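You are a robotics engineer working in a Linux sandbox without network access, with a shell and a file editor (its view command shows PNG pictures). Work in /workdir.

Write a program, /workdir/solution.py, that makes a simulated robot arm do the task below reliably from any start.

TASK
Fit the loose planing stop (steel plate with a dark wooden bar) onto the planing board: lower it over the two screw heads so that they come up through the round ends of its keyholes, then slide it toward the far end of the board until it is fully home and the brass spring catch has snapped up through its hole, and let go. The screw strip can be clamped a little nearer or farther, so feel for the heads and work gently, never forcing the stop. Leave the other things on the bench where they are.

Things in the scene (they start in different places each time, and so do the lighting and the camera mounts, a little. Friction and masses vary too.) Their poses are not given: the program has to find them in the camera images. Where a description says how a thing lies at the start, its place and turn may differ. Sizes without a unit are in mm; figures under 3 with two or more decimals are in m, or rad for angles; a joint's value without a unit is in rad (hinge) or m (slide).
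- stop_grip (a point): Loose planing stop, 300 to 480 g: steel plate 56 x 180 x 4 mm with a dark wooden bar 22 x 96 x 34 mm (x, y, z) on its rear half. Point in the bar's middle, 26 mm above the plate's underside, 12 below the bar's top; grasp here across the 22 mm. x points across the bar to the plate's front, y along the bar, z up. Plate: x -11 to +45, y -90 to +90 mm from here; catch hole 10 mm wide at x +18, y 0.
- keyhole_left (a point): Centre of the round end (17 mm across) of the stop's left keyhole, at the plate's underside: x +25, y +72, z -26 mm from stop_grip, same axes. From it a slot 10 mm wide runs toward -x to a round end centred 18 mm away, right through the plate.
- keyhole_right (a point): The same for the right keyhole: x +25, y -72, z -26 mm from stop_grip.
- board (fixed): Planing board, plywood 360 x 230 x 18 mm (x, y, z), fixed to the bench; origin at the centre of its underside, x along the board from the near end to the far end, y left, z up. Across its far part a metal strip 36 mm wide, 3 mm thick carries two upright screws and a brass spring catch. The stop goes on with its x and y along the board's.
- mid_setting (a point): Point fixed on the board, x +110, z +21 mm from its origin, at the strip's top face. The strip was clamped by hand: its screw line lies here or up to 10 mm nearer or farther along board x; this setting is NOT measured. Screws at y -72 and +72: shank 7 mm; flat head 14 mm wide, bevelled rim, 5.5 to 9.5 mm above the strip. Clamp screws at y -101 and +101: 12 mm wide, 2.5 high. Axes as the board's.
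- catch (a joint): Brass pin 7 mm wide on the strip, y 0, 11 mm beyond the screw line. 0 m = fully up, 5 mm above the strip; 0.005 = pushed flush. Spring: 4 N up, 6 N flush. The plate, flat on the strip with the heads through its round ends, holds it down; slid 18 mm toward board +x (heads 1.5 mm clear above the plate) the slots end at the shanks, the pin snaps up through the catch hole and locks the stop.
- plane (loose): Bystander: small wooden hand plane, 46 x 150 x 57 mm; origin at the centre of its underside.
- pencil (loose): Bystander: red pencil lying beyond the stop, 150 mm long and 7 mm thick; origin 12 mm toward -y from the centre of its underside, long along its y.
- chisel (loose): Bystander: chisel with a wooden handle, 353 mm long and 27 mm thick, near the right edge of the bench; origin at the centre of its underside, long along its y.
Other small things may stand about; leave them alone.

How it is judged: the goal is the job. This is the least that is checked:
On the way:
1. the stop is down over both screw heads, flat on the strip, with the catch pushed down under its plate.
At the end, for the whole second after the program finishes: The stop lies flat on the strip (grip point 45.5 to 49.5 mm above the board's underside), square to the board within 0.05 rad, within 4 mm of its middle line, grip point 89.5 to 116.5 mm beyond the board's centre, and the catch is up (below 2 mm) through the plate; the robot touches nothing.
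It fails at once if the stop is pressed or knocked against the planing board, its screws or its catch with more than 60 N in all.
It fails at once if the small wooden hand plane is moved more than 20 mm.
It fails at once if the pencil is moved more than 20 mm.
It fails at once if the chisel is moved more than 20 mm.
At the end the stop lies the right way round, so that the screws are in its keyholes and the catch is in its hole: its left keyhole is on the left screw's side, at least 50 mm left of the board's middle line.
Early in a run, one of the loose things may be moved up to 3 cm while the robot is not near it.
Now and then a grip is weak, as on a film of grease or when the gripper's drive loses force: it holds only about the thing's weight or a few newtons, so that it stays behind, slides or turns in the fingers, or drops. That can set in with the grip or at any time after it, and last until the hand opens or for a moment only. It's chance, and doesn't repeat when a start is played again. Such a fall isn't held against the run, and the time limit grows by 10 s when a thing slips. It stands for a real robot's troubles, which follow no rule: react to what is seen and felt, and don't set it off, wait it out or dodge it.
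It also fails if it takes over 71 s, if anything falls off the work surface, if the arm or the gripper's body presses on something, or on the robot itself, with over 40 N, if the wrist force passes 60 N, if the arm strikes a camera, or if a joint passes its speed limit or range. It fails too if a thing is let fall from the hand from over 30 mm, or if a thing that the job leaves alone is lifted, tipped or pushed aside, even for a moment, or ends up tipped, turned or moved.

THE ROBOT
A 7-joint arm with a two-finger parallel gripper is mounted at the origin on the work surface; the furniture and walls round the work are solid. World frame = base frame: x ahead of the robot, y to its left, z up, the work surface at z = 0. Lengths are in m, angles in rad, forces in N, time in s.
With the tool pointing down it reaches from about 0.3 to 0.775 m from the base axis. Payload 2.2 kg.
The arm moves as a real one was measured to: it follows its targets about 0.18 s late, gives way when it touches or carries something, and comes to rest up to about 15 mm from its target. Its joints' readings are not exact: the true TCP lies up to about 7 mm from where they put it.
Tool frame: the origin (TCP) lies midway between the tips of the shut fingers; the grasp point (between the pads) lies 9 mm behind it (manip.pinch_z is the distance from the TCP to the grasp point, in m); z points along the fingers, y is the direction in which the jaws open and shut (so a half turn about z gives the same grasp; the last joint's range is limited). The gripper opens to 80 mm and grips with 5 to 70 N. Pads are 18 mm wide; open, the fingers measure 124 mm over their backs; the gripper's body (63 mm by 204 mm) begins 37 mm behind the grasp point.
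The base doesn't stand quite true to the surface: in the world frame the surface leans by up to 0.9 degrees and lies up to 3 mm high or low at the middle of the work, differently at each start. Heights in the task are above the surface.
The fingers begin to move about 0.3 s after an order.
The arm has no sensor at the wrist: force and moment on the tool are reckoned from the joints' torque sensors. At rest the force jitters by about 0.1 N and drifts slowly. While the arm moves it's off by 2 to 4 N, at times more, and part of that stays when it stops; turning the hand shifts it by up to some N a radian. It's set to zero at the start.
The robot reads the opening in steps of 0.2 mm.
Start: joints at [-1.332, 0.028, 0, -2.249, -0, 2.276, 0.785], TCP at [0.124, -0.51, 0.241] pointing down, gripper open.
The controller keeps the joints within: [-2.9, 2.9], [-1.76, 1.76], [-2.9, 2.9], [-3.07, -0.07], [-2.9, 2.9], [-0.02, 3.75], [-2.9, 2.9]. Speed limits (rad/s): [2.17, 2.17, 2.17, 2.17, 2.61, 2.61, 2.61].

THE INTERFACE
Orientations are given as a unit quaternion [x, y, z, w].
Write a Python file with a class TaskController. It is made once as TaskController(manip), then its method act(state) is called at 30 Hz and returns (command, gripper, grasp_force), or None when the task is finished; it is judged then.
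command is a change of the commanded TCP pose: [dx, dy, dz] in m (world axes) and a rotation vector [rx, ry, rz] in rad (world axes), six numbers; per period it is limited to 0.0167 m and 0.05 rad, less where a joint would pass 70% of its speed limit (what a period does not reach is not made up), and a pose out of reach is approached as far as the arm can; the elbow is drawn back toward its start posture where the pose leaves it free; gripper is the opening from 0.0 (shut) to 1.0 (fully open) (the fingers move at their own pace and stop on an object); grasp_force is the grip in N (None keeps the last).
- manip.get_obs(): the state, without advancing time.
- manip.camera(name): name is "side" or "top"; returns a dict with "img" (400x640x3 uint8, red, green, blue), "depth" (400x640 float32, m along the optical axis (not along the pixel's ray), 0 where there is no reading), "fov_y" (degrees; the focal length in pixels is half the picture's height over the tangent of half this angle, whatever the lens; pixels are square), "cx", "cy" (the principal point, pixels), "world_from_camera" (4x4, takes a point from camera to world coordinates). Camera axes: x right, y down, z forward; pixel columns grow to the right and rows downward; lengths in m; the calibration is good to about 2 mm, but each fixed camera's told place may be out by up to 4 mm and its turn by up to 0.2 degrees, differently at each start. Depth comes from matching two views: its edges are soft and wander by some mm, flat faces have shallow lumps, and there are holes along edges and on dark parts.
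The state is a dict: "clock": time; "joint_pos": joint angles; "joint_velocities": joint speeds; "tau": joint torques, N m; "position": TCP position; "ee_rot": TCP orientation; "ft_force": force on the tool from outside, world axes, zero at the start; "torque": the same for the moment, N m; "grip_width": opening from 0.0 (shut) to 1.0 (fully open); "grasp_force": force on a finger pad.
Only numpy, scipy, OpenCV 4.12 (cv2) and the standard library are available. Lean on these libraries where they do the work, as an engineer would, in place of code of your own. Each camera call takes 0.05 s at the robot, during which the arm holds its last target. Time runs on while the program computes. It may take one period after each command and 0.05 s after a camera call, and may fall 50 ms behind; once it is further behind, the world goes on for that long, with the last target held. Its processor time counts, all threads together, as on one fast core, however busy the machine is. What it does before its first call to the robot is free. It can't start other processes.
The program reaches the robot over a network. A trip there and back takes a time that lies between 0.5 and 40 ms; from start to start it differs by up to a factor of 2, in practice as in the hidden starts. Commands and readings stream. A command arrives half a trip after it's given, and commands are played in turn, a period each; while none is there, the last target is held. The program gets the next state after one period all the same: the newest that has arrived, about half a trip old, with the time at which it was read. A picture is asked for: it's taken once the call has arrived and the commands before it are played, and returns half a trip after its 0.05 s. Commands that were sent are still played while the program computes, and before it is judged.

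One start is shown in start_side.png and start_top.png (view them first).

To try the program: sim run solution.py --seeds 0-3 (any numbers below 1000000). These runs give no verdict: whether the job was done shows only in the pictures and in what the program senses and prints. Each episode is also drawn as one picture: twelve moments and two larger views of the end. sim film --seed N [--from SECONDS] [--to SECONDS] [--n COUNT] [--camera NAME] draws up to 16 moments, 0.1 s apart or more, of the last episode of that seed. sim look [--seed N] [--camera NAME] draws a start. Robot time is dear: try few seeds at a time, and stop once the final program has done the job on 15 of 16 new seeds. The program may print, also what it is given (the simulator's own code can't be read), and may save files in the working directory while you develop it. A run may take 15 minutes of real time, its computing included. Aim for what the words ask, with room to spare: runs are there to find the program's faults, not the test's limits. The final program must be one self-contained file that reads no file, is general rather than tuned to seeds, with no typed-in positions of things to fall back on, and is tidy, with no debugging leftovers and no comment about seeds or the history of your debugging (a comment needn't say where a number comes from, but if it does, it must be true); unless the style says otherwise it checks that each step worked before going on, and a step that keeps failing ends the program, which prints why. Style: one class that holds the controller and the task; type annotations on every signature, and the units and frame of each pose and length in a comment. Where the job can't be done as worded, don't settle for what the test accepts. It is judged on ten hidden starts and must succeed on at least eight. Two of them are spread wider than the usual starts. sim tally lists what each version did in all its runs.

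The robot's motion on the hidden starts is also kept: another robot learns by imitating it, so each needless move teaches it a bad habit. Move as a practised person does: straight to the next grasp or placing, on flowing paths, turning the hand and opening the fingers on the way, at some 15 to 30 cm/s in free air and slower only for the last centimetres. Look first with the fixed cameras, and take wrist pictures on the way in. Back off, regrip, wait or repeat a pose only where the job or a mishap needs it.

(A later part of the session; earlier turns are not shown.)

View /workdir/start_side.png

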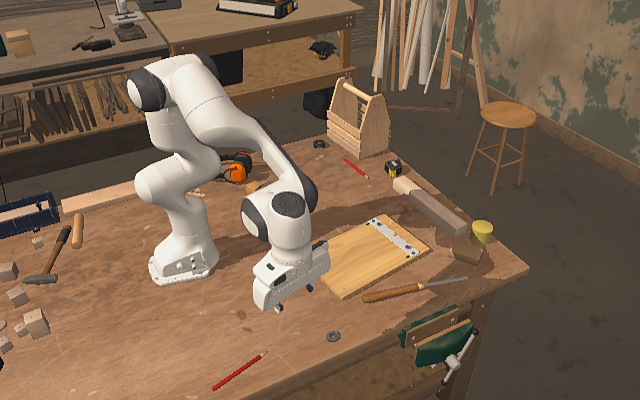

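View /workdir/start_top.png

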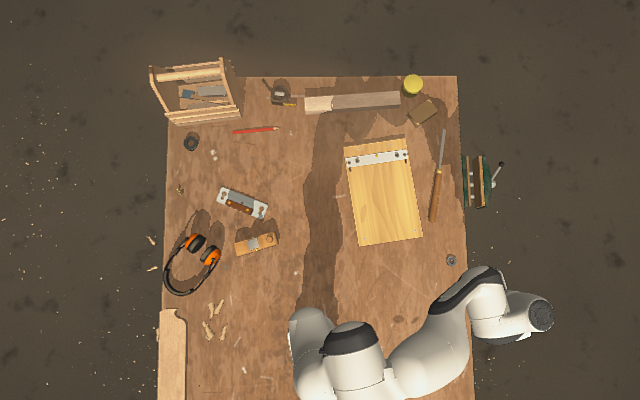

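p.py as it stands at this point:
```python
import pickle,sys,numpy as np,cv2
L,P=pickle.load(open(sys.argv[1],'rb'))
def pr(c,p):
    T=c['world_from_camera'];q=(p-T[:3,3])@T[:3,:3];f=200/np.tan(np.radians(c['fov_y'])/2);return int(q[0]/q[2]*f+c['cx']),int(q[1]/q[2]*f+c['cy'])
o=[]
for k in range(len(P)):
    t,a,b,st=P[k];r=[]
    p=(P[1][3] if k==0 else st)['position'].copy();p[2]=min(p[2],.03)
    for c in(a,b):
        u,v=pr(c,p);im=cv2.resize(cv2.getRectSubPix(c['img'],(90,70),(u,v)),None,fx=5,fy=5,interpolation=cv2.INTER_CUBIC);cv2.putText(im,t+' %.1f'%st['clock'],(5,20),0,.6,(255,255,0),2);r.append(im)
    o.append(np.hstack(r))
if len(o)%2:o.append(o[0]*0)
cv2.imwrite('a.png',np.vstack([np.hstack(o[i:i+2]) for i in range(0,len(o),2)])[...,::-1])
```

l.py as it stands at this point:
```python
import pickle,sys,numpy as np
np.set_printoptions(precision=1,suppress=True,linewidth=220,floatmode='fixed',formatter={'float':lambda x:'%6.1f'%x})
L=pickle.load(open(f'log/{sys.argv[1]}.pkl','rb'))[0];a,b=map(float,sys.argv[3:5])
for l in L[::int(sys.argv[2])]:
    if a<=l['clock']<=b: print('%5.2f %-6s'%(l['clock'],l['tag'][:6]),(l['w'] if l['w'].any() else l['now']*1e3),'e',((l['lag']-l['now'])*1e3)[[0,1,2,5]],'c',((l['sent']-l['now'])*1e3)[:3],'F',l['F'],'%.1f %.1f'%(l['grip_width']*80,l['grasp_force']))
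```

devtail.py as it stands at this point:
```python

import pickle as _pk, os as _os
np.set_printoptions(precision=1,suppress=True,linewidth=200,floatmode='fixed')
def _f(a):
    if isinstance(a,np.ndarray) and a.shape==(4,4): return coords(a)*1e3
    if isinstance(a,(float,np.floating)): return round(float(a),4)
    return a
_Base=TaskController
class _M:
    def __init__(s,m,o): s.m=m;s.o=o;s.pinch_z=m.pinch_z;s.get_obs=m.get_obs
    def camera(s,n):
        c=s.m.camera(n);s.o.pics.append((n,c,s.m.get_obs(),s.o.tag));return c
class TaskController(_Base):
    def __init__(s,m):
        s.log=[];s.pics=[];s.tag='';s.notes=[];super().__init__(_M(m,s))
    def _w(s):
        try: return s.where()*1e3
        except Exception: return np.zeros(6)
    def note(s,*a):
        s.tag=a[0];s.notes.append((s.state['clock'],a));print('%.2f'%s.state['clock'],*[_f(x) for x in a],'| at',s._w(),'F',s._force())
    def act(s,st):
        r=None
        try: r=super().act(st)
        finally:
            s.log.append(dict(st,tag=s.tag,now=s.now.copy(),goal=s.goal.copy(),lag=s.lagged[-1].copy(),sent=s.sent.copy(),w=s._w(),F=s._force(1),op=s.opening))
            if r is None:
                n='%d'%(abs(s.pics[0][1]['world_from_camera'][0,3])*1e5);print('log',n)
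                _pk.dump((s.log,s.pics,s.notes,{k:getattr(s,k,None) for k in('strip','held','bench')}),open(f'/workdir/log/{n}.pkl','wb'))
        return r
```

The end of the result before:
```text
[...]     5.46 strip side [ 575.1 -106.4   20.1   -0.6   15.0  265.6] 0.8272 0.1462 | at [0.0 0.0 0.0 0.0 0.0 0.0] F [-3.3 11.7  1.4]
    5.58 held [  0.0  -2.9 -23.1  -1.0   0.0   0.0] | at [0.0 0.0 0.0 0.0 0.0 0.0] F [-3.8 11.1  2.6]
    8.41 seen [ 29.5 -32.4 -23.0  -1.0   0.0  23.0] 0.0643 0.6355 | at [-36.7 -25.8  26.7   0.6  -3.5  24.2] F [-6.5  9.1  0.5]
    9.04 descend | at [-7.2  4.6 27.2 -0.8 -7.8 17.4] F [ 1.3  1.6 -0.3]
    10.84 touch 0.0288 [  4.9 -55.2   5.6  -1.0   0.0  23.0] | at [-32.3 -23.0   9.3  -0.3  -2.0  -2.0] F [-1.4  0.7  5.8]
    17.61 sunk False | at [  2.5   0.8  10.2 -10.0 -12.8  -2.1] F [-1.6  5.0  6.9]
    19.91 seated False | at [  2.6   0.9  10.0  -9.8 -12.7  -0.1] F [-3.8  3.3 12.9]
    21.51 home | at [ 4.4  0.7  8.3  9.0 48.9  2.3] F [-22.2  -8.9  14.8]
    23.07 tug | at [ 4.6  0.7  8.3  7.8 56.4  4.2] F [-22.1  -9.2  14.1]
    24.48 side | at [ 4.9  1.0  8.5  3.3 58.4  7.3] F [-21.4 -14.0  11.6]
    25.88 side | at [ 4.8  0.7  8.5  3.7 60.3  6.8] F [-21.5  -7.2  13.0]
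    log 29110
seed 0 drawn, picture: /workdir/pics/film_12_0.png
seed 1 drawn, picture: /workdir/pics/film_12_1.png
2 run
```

```bash
cd /workdir; cat > p.py <<'E'
import pickle,sys,numpy as np,cv2
def pr(c,p):
    T=c['world_from_camera'];q=(p-T[:3,3])@T[:3,:3];f=200/np.tan(np.radians(c['fov_y'])/2);return int(q[0]/q[2]*f+c['cx']),int(q[1]/q[2]*f+c['cy'])
o=[]
for n in sys.argv[1:]:
  L,P,N,_=pickle.load(open(f'log/{n}.pkl','rb'))
  for k,(nm,c,st,t) in enumerate(P):
    p=(P[2][2] if k<2 else st)['position'].copy();p[2]=min(p[2],.03)
    im=cv2.resize(cv2.getRectSubPix(c['img'],(100,80),pr(c,p)),None,fx=3.2,fy=3.2,interpolation=cv2.INTER_CUBIC);cv2.putText(im,n+' '+t+' %.1f'%st['clock'],(5,20),0,.5,(255,255,0),1);o.append(im)
while len(o)%6:o.append(o[0]*0)
cv2.imwrite('a.png',np.vstack([np.hstack(o[i:i+6]) for i in range(0,len(o),6)])[...,::-1])
E
python3 p.py 27035 29110; python3 l.py 27035 3 0 14; python3 l.py 29110 3 4 9
```

View /workdir/a.png

```text
 0.00 stop   [ 124.3 -510.4  250.9   -1.6   -0.4 -2902.8] e [  -0.0    0.0    0.0   -0.0] c [   0.4    0.5   -0.0] F [   0.1   -0.1   -0.1] 80.0 0.0
 0.27 stop   [ 124.3 -510.4  250.9   -1.6   -0.4 -2902.8] e [   0.4    0.5   -0.0    2.4] c [   4.6    5.9   -0.4] F [  -0.0   -0.4    0.0] 80.0 0.0
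 0.37 stop   [ 124.4 -510.4  250.9   -1.6   -0.4 -2902.4] e [   1.5    2.1   -0.1   10.3] c [  13.3   17.7   -1.2] F [  -0.6   -0.6    0.0] 80.0 0.0
 0.47 stop   [ 127.1 -509.6  250.7   -1.2   -0.4 -2895.6] e [   2.3    5.7   -0.3   26.0] c [  23.5   36.2   -2.2] F [  -3.5   -1.1   -2.4] 80.0 0.0
 0.57 stop   [ 134.7 -504.6  248.9    3.5    0.6 -2859.2] e [   1.0    9.0    1.0   31.1] c [  29.9   54.1   -0.2] F [  -2.1   -0.5   -1.7] 77.4 0.0
 0.67 stop   [ 147.4 -492.0  246.2   12.5    3.5 -2788.9] e [  -2.0    9.0    2.9   24.1] c [  31.6   66.3    4.0] F [  -3.3   -1.6   -1.5] 68.4 0.0
 0.77 stop   [ 163.5 -473.4  244.8   16.1    6.7 -2695.5] e [  -5.2    7.3    3.1   15.5] c [  28.7   72.5    5.4] F [  -4.1    0.5    0.8] 58.7 0.0
 0.87 stop   [ 180.7 -451.1  245.7    9.1    8.5 -2587.2] e [  -7.1    5.2    0.8    8.2] c [  26.1   73.4    1.3] F [  -3.9   -1.2   -0.7] 52.9 0.0
 0.97 stop   [ 196.4 -426.1  247.4   -1.9   10.3 -2471.4] e [  -6.1    2.4   -2.5    3.0] c [  27.8   71.1   -6.3] F [  -4.0    0.3   -1.6] 52.1 0.0
 1.07 stop   [ 210.5 -400.4  247.6   -9.7   12.0 -2353.6] e [  -2.7   -0.2   -4.4    0.3] c [  33.3   67.3  -11.7] F [  -5.3   -1.6    0.2] 52.1 0.0
 1.17 stop   [ 225.4 -374.9  244.6   -9.1    8.3 -2237.5] e [  -0.0   -2.0   -3.2    1.5] c [  38.3   63.4  -11.0] F [  -7.4   -0.2    0.3] 51.9 0.0
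 1.27 stop   [ 242.4 -350.4  239.6   -3.0    2.2 -2121.0] e [   0.6   -2.5    0.1    3.1] c [  39.6   61.6   -5.2] F [  -7.8   -1.3    0.4] 51.9 0.0
 1.37 stop   [ 260.9 -327.5  234.9    1.8   -0.0 -2002.2] e [  -0.2   -1.3    2.8    2.5] c [  37.8   63.3    1.0] F [  -8.6   -0.6   -2.4] 51.9 0.0
 1.47 stop   [ 279.8 -305.0  232.5    2.2    2.5 -1881.8] e [  -1.6    0.4    3.2    0.3] c [  34.1   67.0    3.1] F [  -9.0   -2.7   -0.8] 51.9 0.0
 1.57 stop   [ 298.3 -281.3  232.5   -0.9    4.7 -1762.3] e [  -2.7    1.2    1.1   -1.2] c [  30.3   69.1   -0.3] F [ -10.6   -3.2   -1.7] 51.9 0.0
 1.67 stop   [ 315.5 -255.6  233.3   -3.8    3.3 -1644.7] e [  -2.8   -0.1   -1.8   -1.0] c [  28.4   67.2   -6.7] F [ -11.0   -2.3   -1.4] 51.9 0.0
 1.77 stop   [ 331.0 -228.7  232.7   -4.9   -0.6 -1528.0] e [  -1.2   -2.4   -3.4   -0.2] c [  30.1   62.0  -11.6] F [  -9.6   -5.0   -1.9] 51.9 0.0
 1.87 stop   [ 345.2 -202.7  229.9   -5.6   -4.2 -1411.2] e [   1.6   -3.8   -3.0    0.1] c [  35.4   58.1  -12.6] F [ -10.8   -3.9   -2.8] 51.9 0.0
 1.97 stop   [ 358.1 -178.5  227.3   -9.0   -6.6 -1294.7] e [   5.3   -3.1   -2.9    0.3] c [  43.7   58.3  -14.1] F [ -10.4   -5.5   -1.3] 51.9 0.0
 2.07 stop   [ 371.0 -155.0  224.1  -12.1   -8.5 -1179.4] e [   8.8   -1.6   -2.3    1.3] c [  50.7   60.6  -14.5] F [ -12.4   -8.9   -2.8] 51.9 0.0
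 2.17 stop   [ 385.5 -130.7  220.1  -10.7   -8.9 -1064.3] e [  10.5   -0.8   -1.0    1.9] c [  53.1   62.2  -12.9] F [ -11.1   -8.2   -1.1] 51.9 0.0
 2.27 stop   [ 402.6 -105.6  216.6   -4.1   -7.7 -949.0] e [   9.2   -0.6   -0.4    1.7] c [  52.4   62.7  -12.5] F [ -12.6   -9.8   -0.6] 51.9 0.0
 2.37 stop   [ 420.2  -79.8  213.6    5.9   -5.6 -835.4] e [   7.0   -0.9   -0.5    2.5] c [  49.6   62.3  -13.5] F [ -10.8  -12.1   -2.4] 51.9 0.0
 2.47 stop   [ 437.3  -53.4  210.8   16.4   -4.5 -724.7] e [   4.9   -1.5   -1.0    5.3] c [  45.4   61.2  -15.5] F [  -9.6  -11.4   -0.9] 51.9 0.0
 2.67 stop2  [ 466.4   -3.4  203.3    8.9    0.4 -503.4] e [   2.5   -2.8   -0.3   -7.4] c [  26.4   33.5  -11.5] F [  -8.6  -10.3   -1.3] 51.9 0.0
 2.77 stop2  [ 474.8   14.0  198.7    7.0    4.4 -440.0] e [   2.0   -4.2    2.0   -4.8] c [  28.0   41.3   -7.6] F [  -8.6  -11.9   -1.7] 51.9 0.0
 2.87 stop2  [ 481.4   26.4  195.5   10.3    4.4 -379.7] e [   3.7    3.2    2.4   10.8] c [  32.5   65.2   -6.3] F [  -9.2  -15.6   -1.3] 51.9 0.0
 2.97 stop2  [ 489.7   43.4  194.3   11.2    0.8 -297.0] e [   3.7    9.8    0.5   13.9] c [  32.5   83.5  -10.0] F [  -8.0  -15.1   -2.0] 51.9 0.0
 3.07 stop2  [ 500.0   71.1  194.1    8.0   -6.7 -195.1] e [   1.3    8.3   -2.7    2.7] c [  26.8   86.4  -17.6] F [  -5.7  -17.1   -1.0] 51.9 0.0
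 3.17 stop2  [ 509.2  107.1  192.2    7.1  -13.6  -90.8] e [  -0.7    0.1   -4.4   -9.7] c [  20.7   72.7  -23.2] F [  -4.3  -14.3   -1.0] 51.9 0.0
 3.27 stop2  [ 514.6  142.7  186.8   10.8  -11.2    2.4] e [   0.2   -6.9   -2.9  -11.7] c [  20.8   57.9  -22.8] F [  -6.2  -14.6    0.7] 51.9 0.0
 3.37 stop2  [ 517.6  171.3  179.1   14.4   -0.1   84.7] e [   2.9   -6.6    0.6   -4.3] c [  25.6   57.3  -17.5] F [  -5.7  -16.7   -1.5] 51.9 0.0
 3.47 stop2  [ 521.9  193.6  172.0   14.6    8.2  164.6] e [   3.6    0.2    2.9    3.7] c [  27.2   70.0  -13.9] F [  -6.8  -13.7   -0.1] 51.9 0.0
 3.57 stop2  [ 528.8  216.5  167.6   13.0    7.3  248.9] e [   1.1    6.4    1.6    5.4] c [  22.3   82.9  -18.1] F [  -4.8  -17.6   -0.8] 51.9 0.0
 3.67 stop2  [ 535.6  245.5  164.9   12.6    1.2  336.8] e [  -1.7    6.2   -2.4    1.0] c [  14.8   79.8  -29.9] F [  -4.1  -16.0    0.4] 51.9 0.0
 3.77 stop2  [ 538.7  279.6  160.6   14.4   -1.4  422.1] e [  -1.4   -0.7   -6.1   -6.3] c [  12.8   58.9  -41.7] F [  -1.7  -18.1    0.7] 51.9 0.0
 3.87 stop2  [ 537.8  311.5  151.1   15.7    3.7  495.5] e [   2.2   -8.0   -5.9  -10.5] c [  18.9   31.9  -45.7] F [  -2.6  -14.0   -1.2] 51.9 0.0
 3.97 stop2  [ 537.0  333.2  136.3   13.5   11.7  551.0] e [   5.1   -9.5   -1.5   -9.3] c [  24.7   15.8  -39.8] F [  -2.2  -13.9   -1.5] 51.9 0.0
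 4.07 stop2  [ 539.7  342.9  119.5    6.0   19.4  588.0] e [   3.9   -4.0    4.1   -4.5] c [  22.4   10.6  -26.2] F [  -2.2  -14.1   -0.8] 51.9 0.0
 4.26 stop3  [ 550.8  348.4   96.8    3.4   15.8  620.3] e [  -5.9    6.0    7.6    5.3] c [   0.8   15.4   -6.0] F [   1.7  -17.3   -1.9] 51.9 0.0
 4.36 stop3  [ 553.1  351.4   92.7    6.3    9.9  628.3] e [  -7.9    5.4    5.4    4.5] c [  -4.6    8.9  -11.6] F [  -1.1  -17.4   -3.9] 51.9 0.0
 4.46 stop3  [ 550.9  356.5   91.7    6.9    5.9  638.1] e [  -5.5   -0.0   -0.4   -2.2] c [  -1.2   -6.7  -23.7] F [   0.8  -16.6   -0.1] 51.9 0.0
 4.56 stop3  [ 548.5  360.5   88.9    3.9    1.9  646.9] e [  -2.9   -6.6   -5.1   -9.9] c [   2.5  -22.5  -36.2] F [  -0.7  -14.6    0.1] 51.9 0.0
 4.66 stop3  [ 548.8  357.7   80.9   -0.2   -1.2  646.6] e [  -2.9   -7.5   -5.2   -9.5] c [   0.9  -23.5  -39.6] F [  -1.9  -13.8   -0.2] 51.9 0.0
 4.76 stop3  [ 551.1  347.9   67.1   -2.7   -2.2  640.7] e [  -5.0   -0.8   -0.3   -3.9] c [  -5.0   -8.4  -31.7] F [   0.9  -15.7   -2.3] 51.9 0.0
 4.86 stop3  [ 552.6  338.5   51.6   -0.6    0.5  634.8] e [  -6.4    6.5    6.0    1.8] c [  -9.3    9.6  -15.3] F [  -0.6  -17.5   -2.0] 51.9 0.0
 4.96 stop3  [ 551.1  336.5   39.6    8.3    6.3  633.3] e [  -4.9    7.2    9.4    3.1] c [  -7.8   13.8   -1.5] F [  -1.7  -16.3   -3.1] 51.9 0.0
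 5.06 close  [ 547.8  341.0   34.5   16.3    9.8  636.4] e [  -1.6    2.2    8.2   -0.1] c [  -2.4    5.6    5.2] F [   1.1  -16.9   -1.5] 51.9 0.0
 5.16 close  [ 544.8  346.7   34.5   16.8    7.9  643.1] e [   1.5   -3.8    4.6   -6.8] c [   3.9   -6.8    3.3] F [  -2.6  -16.5   -0.9] 51.9 0.0
 5.26 close  [ 543.8  348.7   35.0   11.6    3.9  646.7] e [   2.5   -5.9    2.2  -10.5] c [   4.2   -6.1   -0.8] F [  -1.5  -16.3    0.2] 51.9 0.0
 5.67 strip  [ 548.6  341.2   34.1    5.5    0.2  635.0] e [  -2.3    1.5    1.5    1.3] c [  -0.6    1.4   -0.0] F [  -0.7  -16.7   -1.6] 22.3 0.2
 5.78 held   [-132.4  546.5  -21.0    0.7   -0.9  925.5] e [  -2.3    1.2    1.6    1.2] c [  -4.0    2.9    6.4] F [  -1.1  -17.6    0.7] 21.6 59.8
 5.88 held   [-132.7  546.8  -21.0    2.0    0.5  925.3] e [  -2.2    0.9    2.9    1.5] c [  -4.9    2.6   18.7] F [   1.1  -16.9   -2.0] 21.6 59.8
 5.97 held   [-133.7  547.9  -20.5    5.3    4.6  925.5] e [  -1.6   -0.4    6.8    1.0] c [  -5.4   -2.5   39.5] F [   0.2  -17.3   -3.9] 21.6 59.7
 6.08 held   [-134.6  550.1  -17.6   10.4    7.0  926.1] e [  -1.7   -3.7   12.5   -1.8] c [  -9.6  -22.0   56.0] F [  -0.7  -14.0   -8.6] 21.6 59.7
 6.17 held   [-133.8  550.9   -7.6   11.3    6.8  922.6] e [  -4.0   -9.2   14.6   -8.2] c [ -20.1  -50.6   57.0] F [  -0.2  -13.7   -6.8] 21.6 59.7
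 6.28 held   [-130.6  544.3    9.6    7.6    2.8  905.8] e [  -7.9  -13.5    9.7  -13.8] c [ -32.6  -69.0   45.9] F [   0.4  -11.1   -6.0] 21.6 59.7
 6.38 held   [-126.7  526.3   27.5    1.8   -2.4  873.8] e [ -10.4  -12.7    1.7  -14.8] c [ -38.6  -76.8   25.6] F [   1.4  -13.1   -4.4] 21.6 59.7
 6.47 held   [-125.3  499.1   40.3   -6.3    1.9  829.0] e [  -8.9   -7.6   -4.2  -10.1] c [ -39.4  -76.6    7.1] F [  -0.4  -13.3   -3.3] 21.6 59.7
 6.58 held   [-125.4  467.7   45.4  -12.6   12.9  776.1] e [  -5.2   -1.1   -5.0   -0.9] c [ -34.9  -66.5    0.4] F [  -0.6  -13.2   -2.8] 21.6 59.7
 6.67 held   [-125.2  437.0   42.9   -8.9   17.0  722.2] e [  -2.1    3.9    0.3    7.7] c [ -30.1  -56.1    7.7] F [  -3.7  -14.5   -4.7] 21.6 59.7
 6.78 held   [-125.0  410.0   37.4   -1.1   13.0  675.3] e [   0.0    5.1    7.7    8.6] c [ -26.0  -52.8   22.2] F [  -3.5  -15.1   -5.4] 21.6 59.7
 6.88 held   [-125.2  387.0   34.7    2.0    8.7  636.9] e [   1.3    2.1   11.3    0.9] c [ -23.0  -57.5   26.6] F [  -3.6  -13.6   -6.1] 21.6 59.7
 6.97 held   [-124.4  365.5   37.9    0.2    7.4  599.4] e [   1.0   -2.2    8.4   -7.7] c [ -22.9  -66.5   24.3] F [  -4.3  -12.7   -5.2] 21.6 59.7
 7.08 held   [-121.4  341.9   44.2   -0.8    5.9  553.1] e [  -0.8   -4.0    2.0   -7.1] c [ -26.4  -71.7   12.7] F [  -3.0  -13.0   -3.8] 21.6 59.7
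 7.17 held   [-117.2  314.0   49.1    0.5    4.0  496.2] e [  -2.4   -1.5   -3.1    4.2] c [ -30.3  -68.0    1.1] F [  -3.3  -13.2   -4.8] 21.6 59.7
 7.28 held   [-114.3  283.0   49.4    2.8    2.9  442.8] e [  -1.8    3.5   -4.0   12.4] c [ -30.0  -57.2   -2.5] F [  -2.6  -15.7   -4.3] 21.6 59.7
 7.38 held   [-114.5  252.9   44.7    3.3    4.4  399.7] e [   1.4    6.9   -0.0   10.6] c [ -23.3  -49.0    4.2] F [  -4.5  -15.6   -4.0] 21.6 59.7
 7.47 held   [-116.6  227.5   38.4    1.0    7.7  363.2] e [   5.0    5.3    5.2    2.5] c [ -14.3  -50.7   15.7] F [  -4.0  -15.1   -5.4] 21.6 59.7
 7.58 held   [-116.9  206.5   35.2   -1.2    9.5  325.9] e [   5.7    0.0    7.3   -4.3] c [ -10.9  -60.5   21.1] F [  -5.8  -13.6   -7.3] 21.6 59.7
 7.67 held   [-112.9  185.7   37.0   -0.2    6.7  283.0] e [   2.6   -4.3    4.3   -5.1] c [ -15.2  -70.6   16.3] F [  -7.2  -12.1   -6.1] 21.6 59.7
 7.78 held   [-106.2  160.5   41.6    3.8    0.0  235.3] e [  -1.6   -3.7   -1.3   -0.5] c [ -23.0  -71.0    5.0] F [  -5.4  -10.8   -5.0] 21.6 59.7
 7.88 held   [-101.0  129.8   44.1    6.6   -3.7  187.6] e [  -2.6    1.6   -5.1    4.9] c [ -25.3  -60.8   -4.4] F [  -5.7  -13.6   -3.7] 21.6 59.7
 7.97 held   [-100.2   97.9   42.4    5.6   -1.9  144.3] e [   1.1    6.8   -4.9    6.7] c [ -16.3  -47.9   -5.7] F [  -5.8  -15.3   -4.5] 21.6 59.7
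 8.07 held   [-102.8   70.8   39.1    3.5    2.1  106.5] e [   7.3    6.9   -3.4    4.8] c [   0.9  -41.6   -4.2] F [  -6.6  -13.4   -6.0] 21.6 59.7
 8.18 held   [-103.5   51.2   36.1    2.9    3.4   74.2] e [  10.9    2.0   -2.2    1.7] c [  11.2  -42.7   -2.9] F [  -8.1  -14.3   -5.3] 21.6 59.7
 8.28 held   [-101.5   36.6   34.0    3.9   -0.0   47.2] e [  12.2   -4.1   -1.7   -0.5] c [  20.3  -45.6   -2.4] F [  -8.5  -12.7   -3.7] 21.6 59.7
 8.38 held   [ -95.5   23.0   32.9    4.4   -4.8   25.9] e [  11.8   -5.9   -2.1   -0.3] c [  26.0  -38.2   -3.1] F [  -9.8  -13.1   -5.8] 21.6 59.7
 8.47 held   [ -85.4    9.0   32.5    1.3  -13.0   11.4] e [   9.6   -1.3   -2.7    1.3] c [  23.3  -19.5   -4.2] F [  -6.8  -14.2   -5.4] 21.6 59.7
 8.57 held   [ -75.3   -1.4   31.1   -2.0  -15.3    2.2] e [   6.2    4.6   -1.9    3.7] c [  16.3   -0.0   -3.1] F [  -8.4  -14.8   -5.2] 21.6 59.7
 8.68 seen   [ -76.4    0.2   25.0   -1.0    3.5    1.6] e [   1.7    1.4    3.1   -5.5] c [   6.2   -0.3    8.0] F [  -6.6  -14.3   -5.5] 21.6 59.7
 8.88 seen   [ -76.7    5.4   23.3    1.8    8.1   10.5] e [   1.5   -4.2    4.6  -15.0] c [  13.1  -14.2   12.4] F [  -7.9  -12.7   -5.6] 21.6 59.7
 8.97 seen   [ -76.0    6.4   23.6    2.5    7.1   12.2] e [   3.5   -6.1    4.2  -16.7] c [  26.9  -22.0   12.8] F [  -8.3  -14.5   -4.9] 21.6 59.7
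 9.07 seen   [ -70.9    2.9   26.7    2.0   -2.2    6.0] e [   6.1   -3.5    1.2  -10.1] c [  38.7  -19.9    7.4] F [  -9.8  -14.2   -5.9] 21.6 59.7
 9.18 seen   [ -60.5   -1.9   31.9    1.7  -13.1   -1.6] e [   6.3    1.1   -4.1   -1.8] c [  43.4  -11.7   -4.9] F [  -8.6  -12.6   -3.7] 21.6 59.7
 9.28 seen   [ -47.5   -4.2   35.3    2.3  -14.2   -3.6] e [   4.6    3.9   -8.0    1.0] c [  42.4   -5.1  -15.6] F [  -8.9  -13.5   -2.3] 21.6 59.7
 9.38 seen   [ -34.7   -2.3   33.8    3.9   -6.6    2.3] e [   2.2    2.5   -7.8   -4.1] c [  35.7   -5.4  -18.8] F [  -8.0  -14.1   -4.7] 21.6 59.7
 9.47 seen   [ -23.2    2.1   27.6    4.7    1.4    8.4] e [  -0.7   -1.4   -3.6   -9.5] c [  21.9  -10.5  -12.8] F [  -5.6  -15.3   -5.2] 21.6 59.7
 9.57 seen   [ -14.0    5.0   19.2    3.4    5.0    8.0] e [  -3.4   -3.8    2.4   -8.6] c [   8.3  -14.5    1.7] F [  -8.7  -12.7   -3.8] 21.6 59.7
 9.68 descen [  -9.9    4.0   12.1    1.3    9.5    2.6] e [  -3.1   -3.1    0.0   -2.9] c [   3.3  -13.4    6.2] F [   0.1   -1.5    0.2] 21.6 59.7
 9.78 descen [  -8.8    0.1   10.7    0.8    9.7   -4.1] e [  -1.1    0.1    0.0    4.0] c [   4.5   -6.7    5.2] F [   0.2   -0.7    0.4] 21.6 59.7
 9.88 descen [  -8.3   -4.1   11.1    1.6    7.0  -11.9] e [   0.6    3.9    0.0   11.8] c [   7.1    2.3    2.5] F [   0.1    0.0    0.6] 21.6 59.7
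 9.97 descen [  -7.5   -5.1   11.4    3.1    2.9  -13.8] e [   0.6    4.9    0.0   13.8] c [   7.1    6.0    0.3] F [  -0.9   -1.9    2.0] 21.6 59.7
10.07 descen [  -6.6   -1.8   11.1    3.6    0.3   -5.3] e [  -0.9    2.1    0.0    5.3] c [   3.8    1.8   -1.9] F [   0.0    0.9   -0.1] 21.6 59.7
10.18 descen [  -6.2    2.8   10.0    3.8   -0.6    6.4] e [  -2.5   -2.0    0.0   -6.4] c [  -0.5   -6.9   -3.0] F [   1.5   -0.6    3.4] 21.6 59.8
10.28 descen [  -5.5    3.9   10.1    2.8   -3.0   10.5] e [  -3.3   -2.9    0.0  -10.5] c [  -3.8  -10.0   -4.9] F [   0.6   -0.9    2.4] 21.6 59.7
10.38 descen [  -5.4    2.5   10.0    2.2   -4.3    6.7] e [  -3.1   -1.5    0.0   -6.7] c [  -4.7   -8.4   -6.2] F [   0.5    1.3    4.4] 21.6 59.7
10.47 descen [  -5.4   -0.4    9.9    1.6   -4.9    0.5] e [  -2.2    1.0    0.0   -0.5] c [  -4.3   -3.2   -7.2] F [   1.5    3.4    4.1] 21.6 59.8
10.57 descen [  -5.6   -2.7    9.9    0.3   -4.8   -2.4] e [  -1.4    3.1    0.0    2.4] c [  -3.5    2.2   -8.0] F [   0.1    2.1    5.7] 21.6 59.8
10.68 descen [  -5.6   -2.9    9.8   -0.9   -4.5   -1.8] e [  -1.3    3.3    0.0    1.8] c [  -3.9    4.1   -8.2] F [   0.0    0.4    7.0] 21.6 59.8
10.78 touch  [  -5.4   -2.3    9.5   -1.9   -4.9   -1.4] e [  -1.4    3.1    0.0    1.4] c [  -4.2    4.6   -8.0] F [  -0.8    0.2    7.3] 21.6 59.8
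10.88 touch  [  -5.2   -1.7    9.4   -2.3   -6.0   -1.4] e [  -1.5    2.3    0.0    1.5] c [  -4.2    4.3   -7.6] F [  -1.2    0.3    8.0] 21.6 59.8
10.97 touch  [  -5.0   -0.9    9.4   -2.6   -7.0   -1.2] e [  -1.3    1.4    0.0    1.3] c [  -3.9    3.2   -7.5] F [  -0.2   -0.1    6.6] 21.6 59.8
11.07 touch  [  -4.9   -0.3    9.4   -2.7   -7.2   -0.7] e [  -0.8    0.5    0.0    0.8] c [  -3.0    1.8   -7.8] F [  -0.8   -0.3    5.7] 21.6 59.8
11.18 touch  [  -4.9   -0.1    9.3   -2.8   -7.3   -0.4] e [   0.1    0.0    0.0    0.4] c [  -1.1    0.8   -8.3] F [  -1.4   -0.7    6.0] 21.6 59.8
11.28 touch  [  -4.9   -0.1    9.3   -2.7   -7.3   -0.4] e [   1.2   -0.3    0.0    0.4] c [   1.5    0.1   -8.4] F [  -2.2   -0.3    7.0] 21.6 59.8
11.38 touch  [  -4.9   -0.1    9.3   -2.6   -7.2   -0.4] e [   2.3   -0.7    0.0    0.4] c [   4.8   -0.9   -8.2] F [  -2.8   -0.3    7.9] 21.6 59.8
11.47 touch  [  -4.8   -0.0    9.3   -2.7   -7.4   -0.2] e [   3.4   -1.1    0.0    0.3] c [   8.3   -2.2   -7.8] F [  -2.4   -0.2    7.2] 21.6 59.8
11.57 touch  [  -4.5    0.2    9.4   -2.7   -7.9    0.2] e [   4.1   -1.5    0.0   -0.2] c [  11.3   -3.8   -8.4] F [  -1.5    0.2    4.7] 21.6 59.8
11.68 touch  [  -3.2    0.9    9.1   -2.5   -8.8    1.0] e [   3.9   -2.2    0.0   -1.0] c [  12.4   -6.1   -9.1] F [  -0.5   -0.2    2.5] 21.6 59.8
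11.78 sunk   [  -0.8    1.7    7.2   -3.0   -9.0    2.2] e [   0.0    0.0    0.0   -2.2] c [   2.8   -1.7   -9.2] F [   0.9    0.3    1.5] 21.6 59.7
11.88 sunk   [   0.9    1.8    3.2   -3.4   -6.2    3.2] e [  -1.8    0.4    0.0   -3.2] c [  -1.3   -0.7   -7.7] F [   0.2    1.0    3.3] 21.6 59.7
11.97 sunk   [   1.2    1.8    1.1   -3.3   -5.0    1.6] e [  -2.0    0.5    0.0   -1.6] c [  -2.9   -0.3   -8.1] F [   2.1    0.0    4.3] 21.6 59.8
12.07 sunk   [   1.2    1.8    0.8   -3.4   -5.2   -0.7] e [  -2.0    0.4    0.0    0.7] c [  -3.9   -0.2  -10.3] F [   1.4   -0.1    4.8] 21.6 59.8
12.18 sunk   [   1.2    1.7    0.5   -3.2   -5.3   -1.2] e [  -2.0    0.5    0.0    1.2] c [  -4.8    0.1  -12.6] F [   0.8   -0.1    5.4] 21.6 59.8
12.28 seated [   1.2    1.6    0.1   -2.8   -5.8   -0.9] e [  -2.0    0.6    0.0    0.9] c [  -4.3    0.1  -14.4] F [  -1.7    1.6    9.4] 21.6 59.8
12.38 seated [   1.3    1.6    0.1   -2.3   -6.4   -0.5] e [  -1.6    0.5    0.0    0.5] c [  -2.5   -0.4  -15.5] F [  -2.0    1.8   11.1] 21.6 59.8
12.47 seated [   1.4    1.7    0.1   -1.9   -7.0   -0.2] e [  -0.5    0.1    0.0    0.2] c [   0.5   -1.3  -16.4] F [  -1.6    1.6   11.0] 21.6 59.8
12.57 seated [   1.5    1.7    0.1   -1.8   -7.5    0.1] e [   1.2   -0.4    0.0   -0.0] c [   4.7   -2.6  -17.2] F [  -1.6    1.8   11.5] 21.6 59.8
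12.68 seated [   1.6    1.7    0.1   -1.9   -7.9    0.2] e [   3.2   -1.0    0.0   -0.2] c [  10.2   -4.3  -17.8] F [  -1.7    1.7   11.5] 21.6 59.8
12.78 seated [   1.9    1.7    0.1   -2.1   -8.3    0.4] e [   5.1   -1.6    0.0   -0.3] c [  15.7   -6.3  -18.4] F [  -1.4    2.7   11.1] 21.6 59.8
12.88 seated [   4.7    1.9    0.2   -2.4  -11.4    0.8] e [   4.8   -1.7    0.0   -0.7] c [  16.7   -7.5  -19.1] F [  -2.5    0.4   11.9] 21.6 59.8
12.97 seated [  10.0    2.1    0.3   -2.9  -17.3    1.3] e [   2.2   -1.2    0.0   -1.2] c [  12.9   -7.1  -19.4] F [  -1.4   -0.2   12.9] 21.6 59.7
13.07 seated [  15.6    2.1    0.6   -3.2  -23.2    1.5] e [  -0.6   -0.3    0.0   -1.4] c [   7.4   -5.7  -19.5] F [   1.4    1.3   11.6] 21.6 59.7
13.18 seated [  19.2    1.9    0.7   -3.1  -23.8    1.7] e [  -1.6    0.2    0.0   -1.6] c [   4.6   -4.5  -18.9] F [  -4.0    2.2   15.2] 21.6 59.6
13.28 seated [  19.4    1.7    0.6   -2.7  -20.1    2.3] e [   0.5   -0.3    0.0   -2.2] c [   8.8   -5.6  -18.4] F [  -3.5    0.9   13.5] 21.6 59.6
13.38 seated [  19.5    1.7    0.6   -2.5  -18.5    2.4] e [   2.8   -0.9    0.0   -2.3] c [  12.6   -6.7  -18.2] F [  -4.8    1.2   13.1] 21.6 59.6
13.47 seated [  19.9    1.6    0.5   -2.7  -14.0    3.8] e [   4.1   -1.1    0.0   -3.8] c [  14.9   -7.1  -17.8] F [  -8.1    2.5   14.2] 21.6 59.6
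13.57 seated [  20.1    1.5    0.3   -2.7   -6.2    5.7] e [   4.9   -1.3    0.0   -5.7] c [  16.9   -7.6  -17.1] F [  -9.8    3.2   14.9] 21.6 59.7
13.68 seated [  20.1    1.4    0.3   -2.3   -0.5    6.4] e [   5.4   -1.4    0.0   -6.5] c [  18.8   -8.3  -16.5] F [ -11.0    2.9   14.6] 21.6 59.7
13.78 seated [  20.1    1.4    0.4   -1.9    3.9    6.7] e [   5.5   -1.3    0.0   -6.7] c [  20.2   -8.9  -16.0] F [ -10.8    3.6   14.4] 21.6 59.7
13.88 home   [  20.2    1.4    0.4   -1.6    8.3    6.7] e [   5.5   -1.3    0.0   -6.7] c [  20.1   -9.0  -15.4] F [ -12.0    5.0   15.3] 21.6 59.7
13.97 home   [  20.2    1.4    0.5   -1.3   12.5    6.6] e [   5.0   -1.1    0.0   -6.7] c [  18.6   -8.6  -14.6] F [ -13.9    5.1   15.6] 21.6 59.7
 4.06 stop3  [ 532.3  326.2   90.3   -8.6   29.3 -280.8] e [  -2.7    4.6    7.9    8.2] c [   6.4   13.0   -4.6] F [  -3.4   11.2   -0.5] 51.9 0.0
 4.26 stop3  [ 536.9  326.7   84.5   -3.5   21.3 -274.3] e [  -7.2    6.9    7.9    7.8] c [  -4.2   16.2   -7.2] F [  -3.4   10.3    0.1] 51.9 0.0
 4.36 stop3  [ 536.8  329.7   83.4   -2.4   17.7 -267.2] e [  -7.1    5.2    2.5    3.9] c [  -5.2   12.6  -20.2] F [  -4.6   11.0   -1.9] 51.9 0.0
 4.46 stop3  [ 532.8  336.0   82.1   -5.5   15.5 -254.0] e [  -3.1   -0.6   -4.0   -7.4] c [   1.5    0.8  -36.1] F [  -2.9    9.2    1.2] 51.9 0.0
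 4.56 stop3  [ 529.3  340.7   75.9   -9.0   13.2 -242.9] e [   0.6   -5.3   -6.7  -17.1] c [   8.6  -10.1  -44.2] F [  -3.4   12.7    0.8] 51.9 0.0
 4.66 stop3  [ 528.7  339.6   63.1  -10.2   11.7 -242.8] e [   1.3   -4.3   -3.4  -16.3] c [  10.5   -9.4  -39.3] F [  -4.8   12.3    0.8] 51.9 0.0
 4.76 stop3  [ 530.5  333.0   46.5   -9.0   12.6 -253.5] e [  -0.4    2.3    3.6   -5.1] c [   7.2    3.6  -21.5] F [  -3.9   11.4    2.3] 51.9 0.0
 4.86 close  [ 532.3  326.5   31.7   -5.3   15.9 -266.3] e [  -2.2    8.7    9.7    8.0] c [   2.7   17.4   -2.2] F [  -2.0    8.7   -0.3] 51.9 0.0
 4.96 close  [ 533.1  326.3   24.3   -0.3   18.6 -268.7] e [  -2.9    8.9   11.0   10.5] c [  -0.1   19.1    6.7] F [  -2.8    8.2   -1.9] 51.9 0.0
 5.06 close  [ 532.5  332.5   24.9    3.4   16.3 -260.8] e [  -2.3    2.6    6.8    2.7] c [  -0.2    9.0    6.4] F [  -4.0   10.3   -0.6] 51.9 0.0
 5.16 strip  [ 530.0  343.5   27.9    3.7    8.7 -250.2] e [   0.2   -8.4    1.2   -7.9] c [   4.3   -4.7   -2.9] F [  -3.2   13.2    1.3] 51.9 0.0
 5.58 held   [  96.9  423.9  -20.8   -4.3   -7.5 -518.9] e [  -3.6   -2.1    2.0   -4.9] c [  -3.6   -0.8    1.5] F [  -4.2   11.3    2.1] 21.6 59.6
 5.68 held   [  96.9  423.8  -20.8   -4.2   -7.4 -519.2] e [  -3.6   -2.1    2.3   -4.5] c [  -5.1   -1.9    9.0] F [  -4.6   11.2    2.9] 21.6 59.6
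 5.78 held   [  96.9  424.0  -20.5   -0.5   -6.1 -521.7] e [  -3.6   -2.2    4.1   -2.0] c [  -6.8   -3.8   23.8] F [  -3.2   10.0    0.3] 21.6 37.8
 5.88 held   [  97.0  424.2  -19.6    5.8   -3.5 -525.2] e [  -3.8   -2.6    8.8    1.9] c [  -9.7  -10.2   45.4] F [  -4.5   11.0   -3.7] 21.6 35.5
 5.98 held   [  96.9  423.9  -14.9    7.6    1.1 -525.5] e [  -4.5   -4.2   14.0    4.5] c [ -15.8  -29.9   57.5] F [  -6.9   10.3   -5.2] 21.6 35.5
 6.08 held   [  96.5  421.9   -1.6    3.4    3.3 -518.5] e [  -6.3   -8.9   13.5    5.7] c [ -24.4  -56.4   53.4] F [  -2.8   12.2   -3.2] 21.3 35.5
 6.18 held   [  94.2  414.1   18.7   -4.7   -3.3 -498.9] e [  -8.9  -13.6    5.4    1.9] c [ -32.5  -73.6   36.1] F [  -3.6   12.5   -1.6] 5.8 0.0
 6.28 held   [  86.8  397.2   38.6   -9.6   -9.6 -473.6] e [  -9.9  -13.1   -5.2   -1.5] c [ -36.1  -80.7    7.5] F [  -5.0   13.9   -0.8] 0.7 0.0
 6.38 held   [  72.9  372.6   50.0  -11.0   -0.1 -449.8] e [  -7.7   -6.7  -10.7    0.3] c [ -35.5  -77.7   -7.4] F [  -3.8   11.5    3.4] 0.5 0.0
 6.48 held   [  56.9  345.3   50.0   -8.7   14.8 -426.0] e [  -4.4    1.3   -7.3    4.0] c [ -30.4  -63.6   -8.1] F [  -1.8   10.4    0.6] 0.5 0.0
 6.58 held   [  42.5  320.1   43.2   -1.7   18.9 -398.8] e [  -1.9    6.4    1.5    5.2] c [ -26.4  -52.6    6.7] F [  -4.2   10.1    1.1] 0.5 0.0
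 6.68 held   [  31.5  300.0   37.1    4.3   10.8 -367.7] e [  -0.8    5.3    8.8    2.9] c [ -24.6  -53.5   20.5] F [  -5.0   10.4   -1.0] 0.5 0.0
 6.78 held   [  22.2  283.9   36.8    5.6    3.1 -334.9] e [  -0.3   -0.2    9.7   -1.1] c [ -23.5  -64.0   21.8] F [  -3.5   12.4   -0.8] 0.5 0.0
 6.88 held   [  13.0  266.4   42.5    1.6    1.4 -303.8] e [  -0.5   -4.8    4.0   -3.7] c [ -23.7  -74.6   12.8] F [  -4.2   12.0   -1.0] 0.5 0.0
 6.98 held   [   3.1  243.6   49.3   -3.5    1.4 -276.6] e [  -1.2   -4.2   -3.1   -2.4] c [ -25.2  -75.1   -2.5] F [  -3.7   11.8    1.2] 0.5 0.0
 7.08 held   [  -8.8  216.1   52.2   -4.7    2.4 -252.7] e [  -1.2    1.3   -6.7    2.0] c [ -25.2  -64.4  -11.7] F [  -4.8   11.1    0.5] 0.5 0.0
 7.18 held   [ -21.9  189.1   48.7   -1.2    2.3 -227.8] e [   0.5    6.8   -4.2    5.3] c [ -21.4  -52.0   -8.6] F [  -5.3   10.8    0.0] 0.5 0.0
 7.28 held   [ -34.5  167.2   41.6    3.3    2.8 -198.6] e [   3.3    7.5    1.7    4.2] c [ -13.8  -49.3    2.6] F [  -6.4    9.8    0.2] 0.5 0.0
 7.38 held   [ -44.5  150.2   36.6    4.6    3.5 -165.7] e [   5.1    2.7    5.3   -0.9] c [  -7.8  -57.5   11.1] F [  -6.0    9.1   -0.8] 0.5 0.0
 7.48 held   [ -50.7  132.9   35.8    2.8    3.4 -133.8] e [   3.5   -3.0    4.7   -5.3] c [  -8.1  -69.7   11.0] F [  -5.7   12.9    1.1] 0.5 0.0
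 7.58 held   [ -55.4  110.6   38.8   -0.7   -1.9 -107.4] e [  -0.2   -4.5    0.3   -4.5] c [ -13.0  -73.8    2.6] F [  -4.4   11.9   -0.5] 0.5 0.0
 7.68 held   [ -63.3   83.1   41.6   -3.4   -6.9  -85.7] e [  -1.5   -0.0   -4.0    0.3] c [ -13.2  -62.0   -7.6] F [  -4.4   10.9    1.5] 0.5 0.0
 7.78 held   [ -75.0   55.1   41.5   -3.8   -6.3  -64.5] e [   1.9    7.1   -5.8    3.9] c [  -1.8  -39.2  -12.8] F [  -5.2    8.7    0.6] 0.5 0.0
 7.88 held   [ -86.8   33.5   39.5   -3.0   -2.4  -42.0] e [   8.6   10.8   -6.0    2.8] c [  18.8  -22.2  -14.5] F [  -5.3    7.1    0.2] 0.5 0.0
 7.98 held   [ -93.0   22.0   36.0   -0.4    2.4  -19.3] e [  14.8    7.4   -4.5   -3.2] c [  31.2   -9.3  -12.3] F [  -5.3    8.6    2.0] 0.5 0.0
 8.08 held   [ -88.2   15.1   33.5   -0.8   -0.5   -2.1] e [  13.8    2.2   -3.5   -9.3] c [  29.5   -6.6  -10.3] F [  -7.1    9.9    0.8] 0.5 0.0
 8.18 held   [ -78.4   10.1   31.6   -3.0   -7.1    3.4] e [   8.5   -1.3   -2.4   -8.7] c [  20.4   -8.0   -8.4] F [  -6.0    9.1    1.0] 0.5 0.0
 8.28 held   [ -70.6    5.8   29.5   -3.8  -10.4    2.3] e [   3.6   -2.0   -0.7   -4.7] c [   9.0   -7.5   -5.0] F [  -7.3    8.5    1.3] 0.5 0.0
 8.47 seen   [ -36.4  -26.6   25.7    2.9    1.2   23.4] e [   0.8   -1.4    2.2   -0.8] c [   3.6   -0.2    2.1] F [  -7.0   10.2    0.5] 0.5 0.0
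 8.57 seen   [ -36.3  -27.3   25.6    3.7    3.4   22.7] e [   1.8    0.7    2.1   -1.0] c [  10.3   12.5    2.6] F [  -7.2    9.6    0.9] 0.5 0.0
 8.68 seen   [ -35.7  -26.9   25.8    3.5    2.9   23.9] e [   4.0    4.8    1.7   -5.0] c [  19.0   27.8    1.3] F [  -7.8    8.6    0.8] 0.5 0.0
 8.78 seen   [ -31.4  -22.9   27.1    1.8    0.1   32.2] e [   5.0    7.4   -0.1  -17.8] c [  22.9   35.7   -4.6] F [  -6.7    9.6   -0.5] 0.5 0.0
 8.88 seen   [ -22.3  -13.9   29.5   -1.0   -5.7   33.0] e [   3.0    4.4   -3.7  -23.8] c [  17.4   25.6  -15.7] F [  -7.1    8.3    0.6] 0.5 0.0
 8.97 seen   [ -11.9   -2.0   29.9   -2.2   -9.6   23.7] e [  -0.5   -3.7   -6.3  -18.6] c [   7.2    2.4  -19.9] F [  -6.1   11.6    0.6] 0.5 0.0
```

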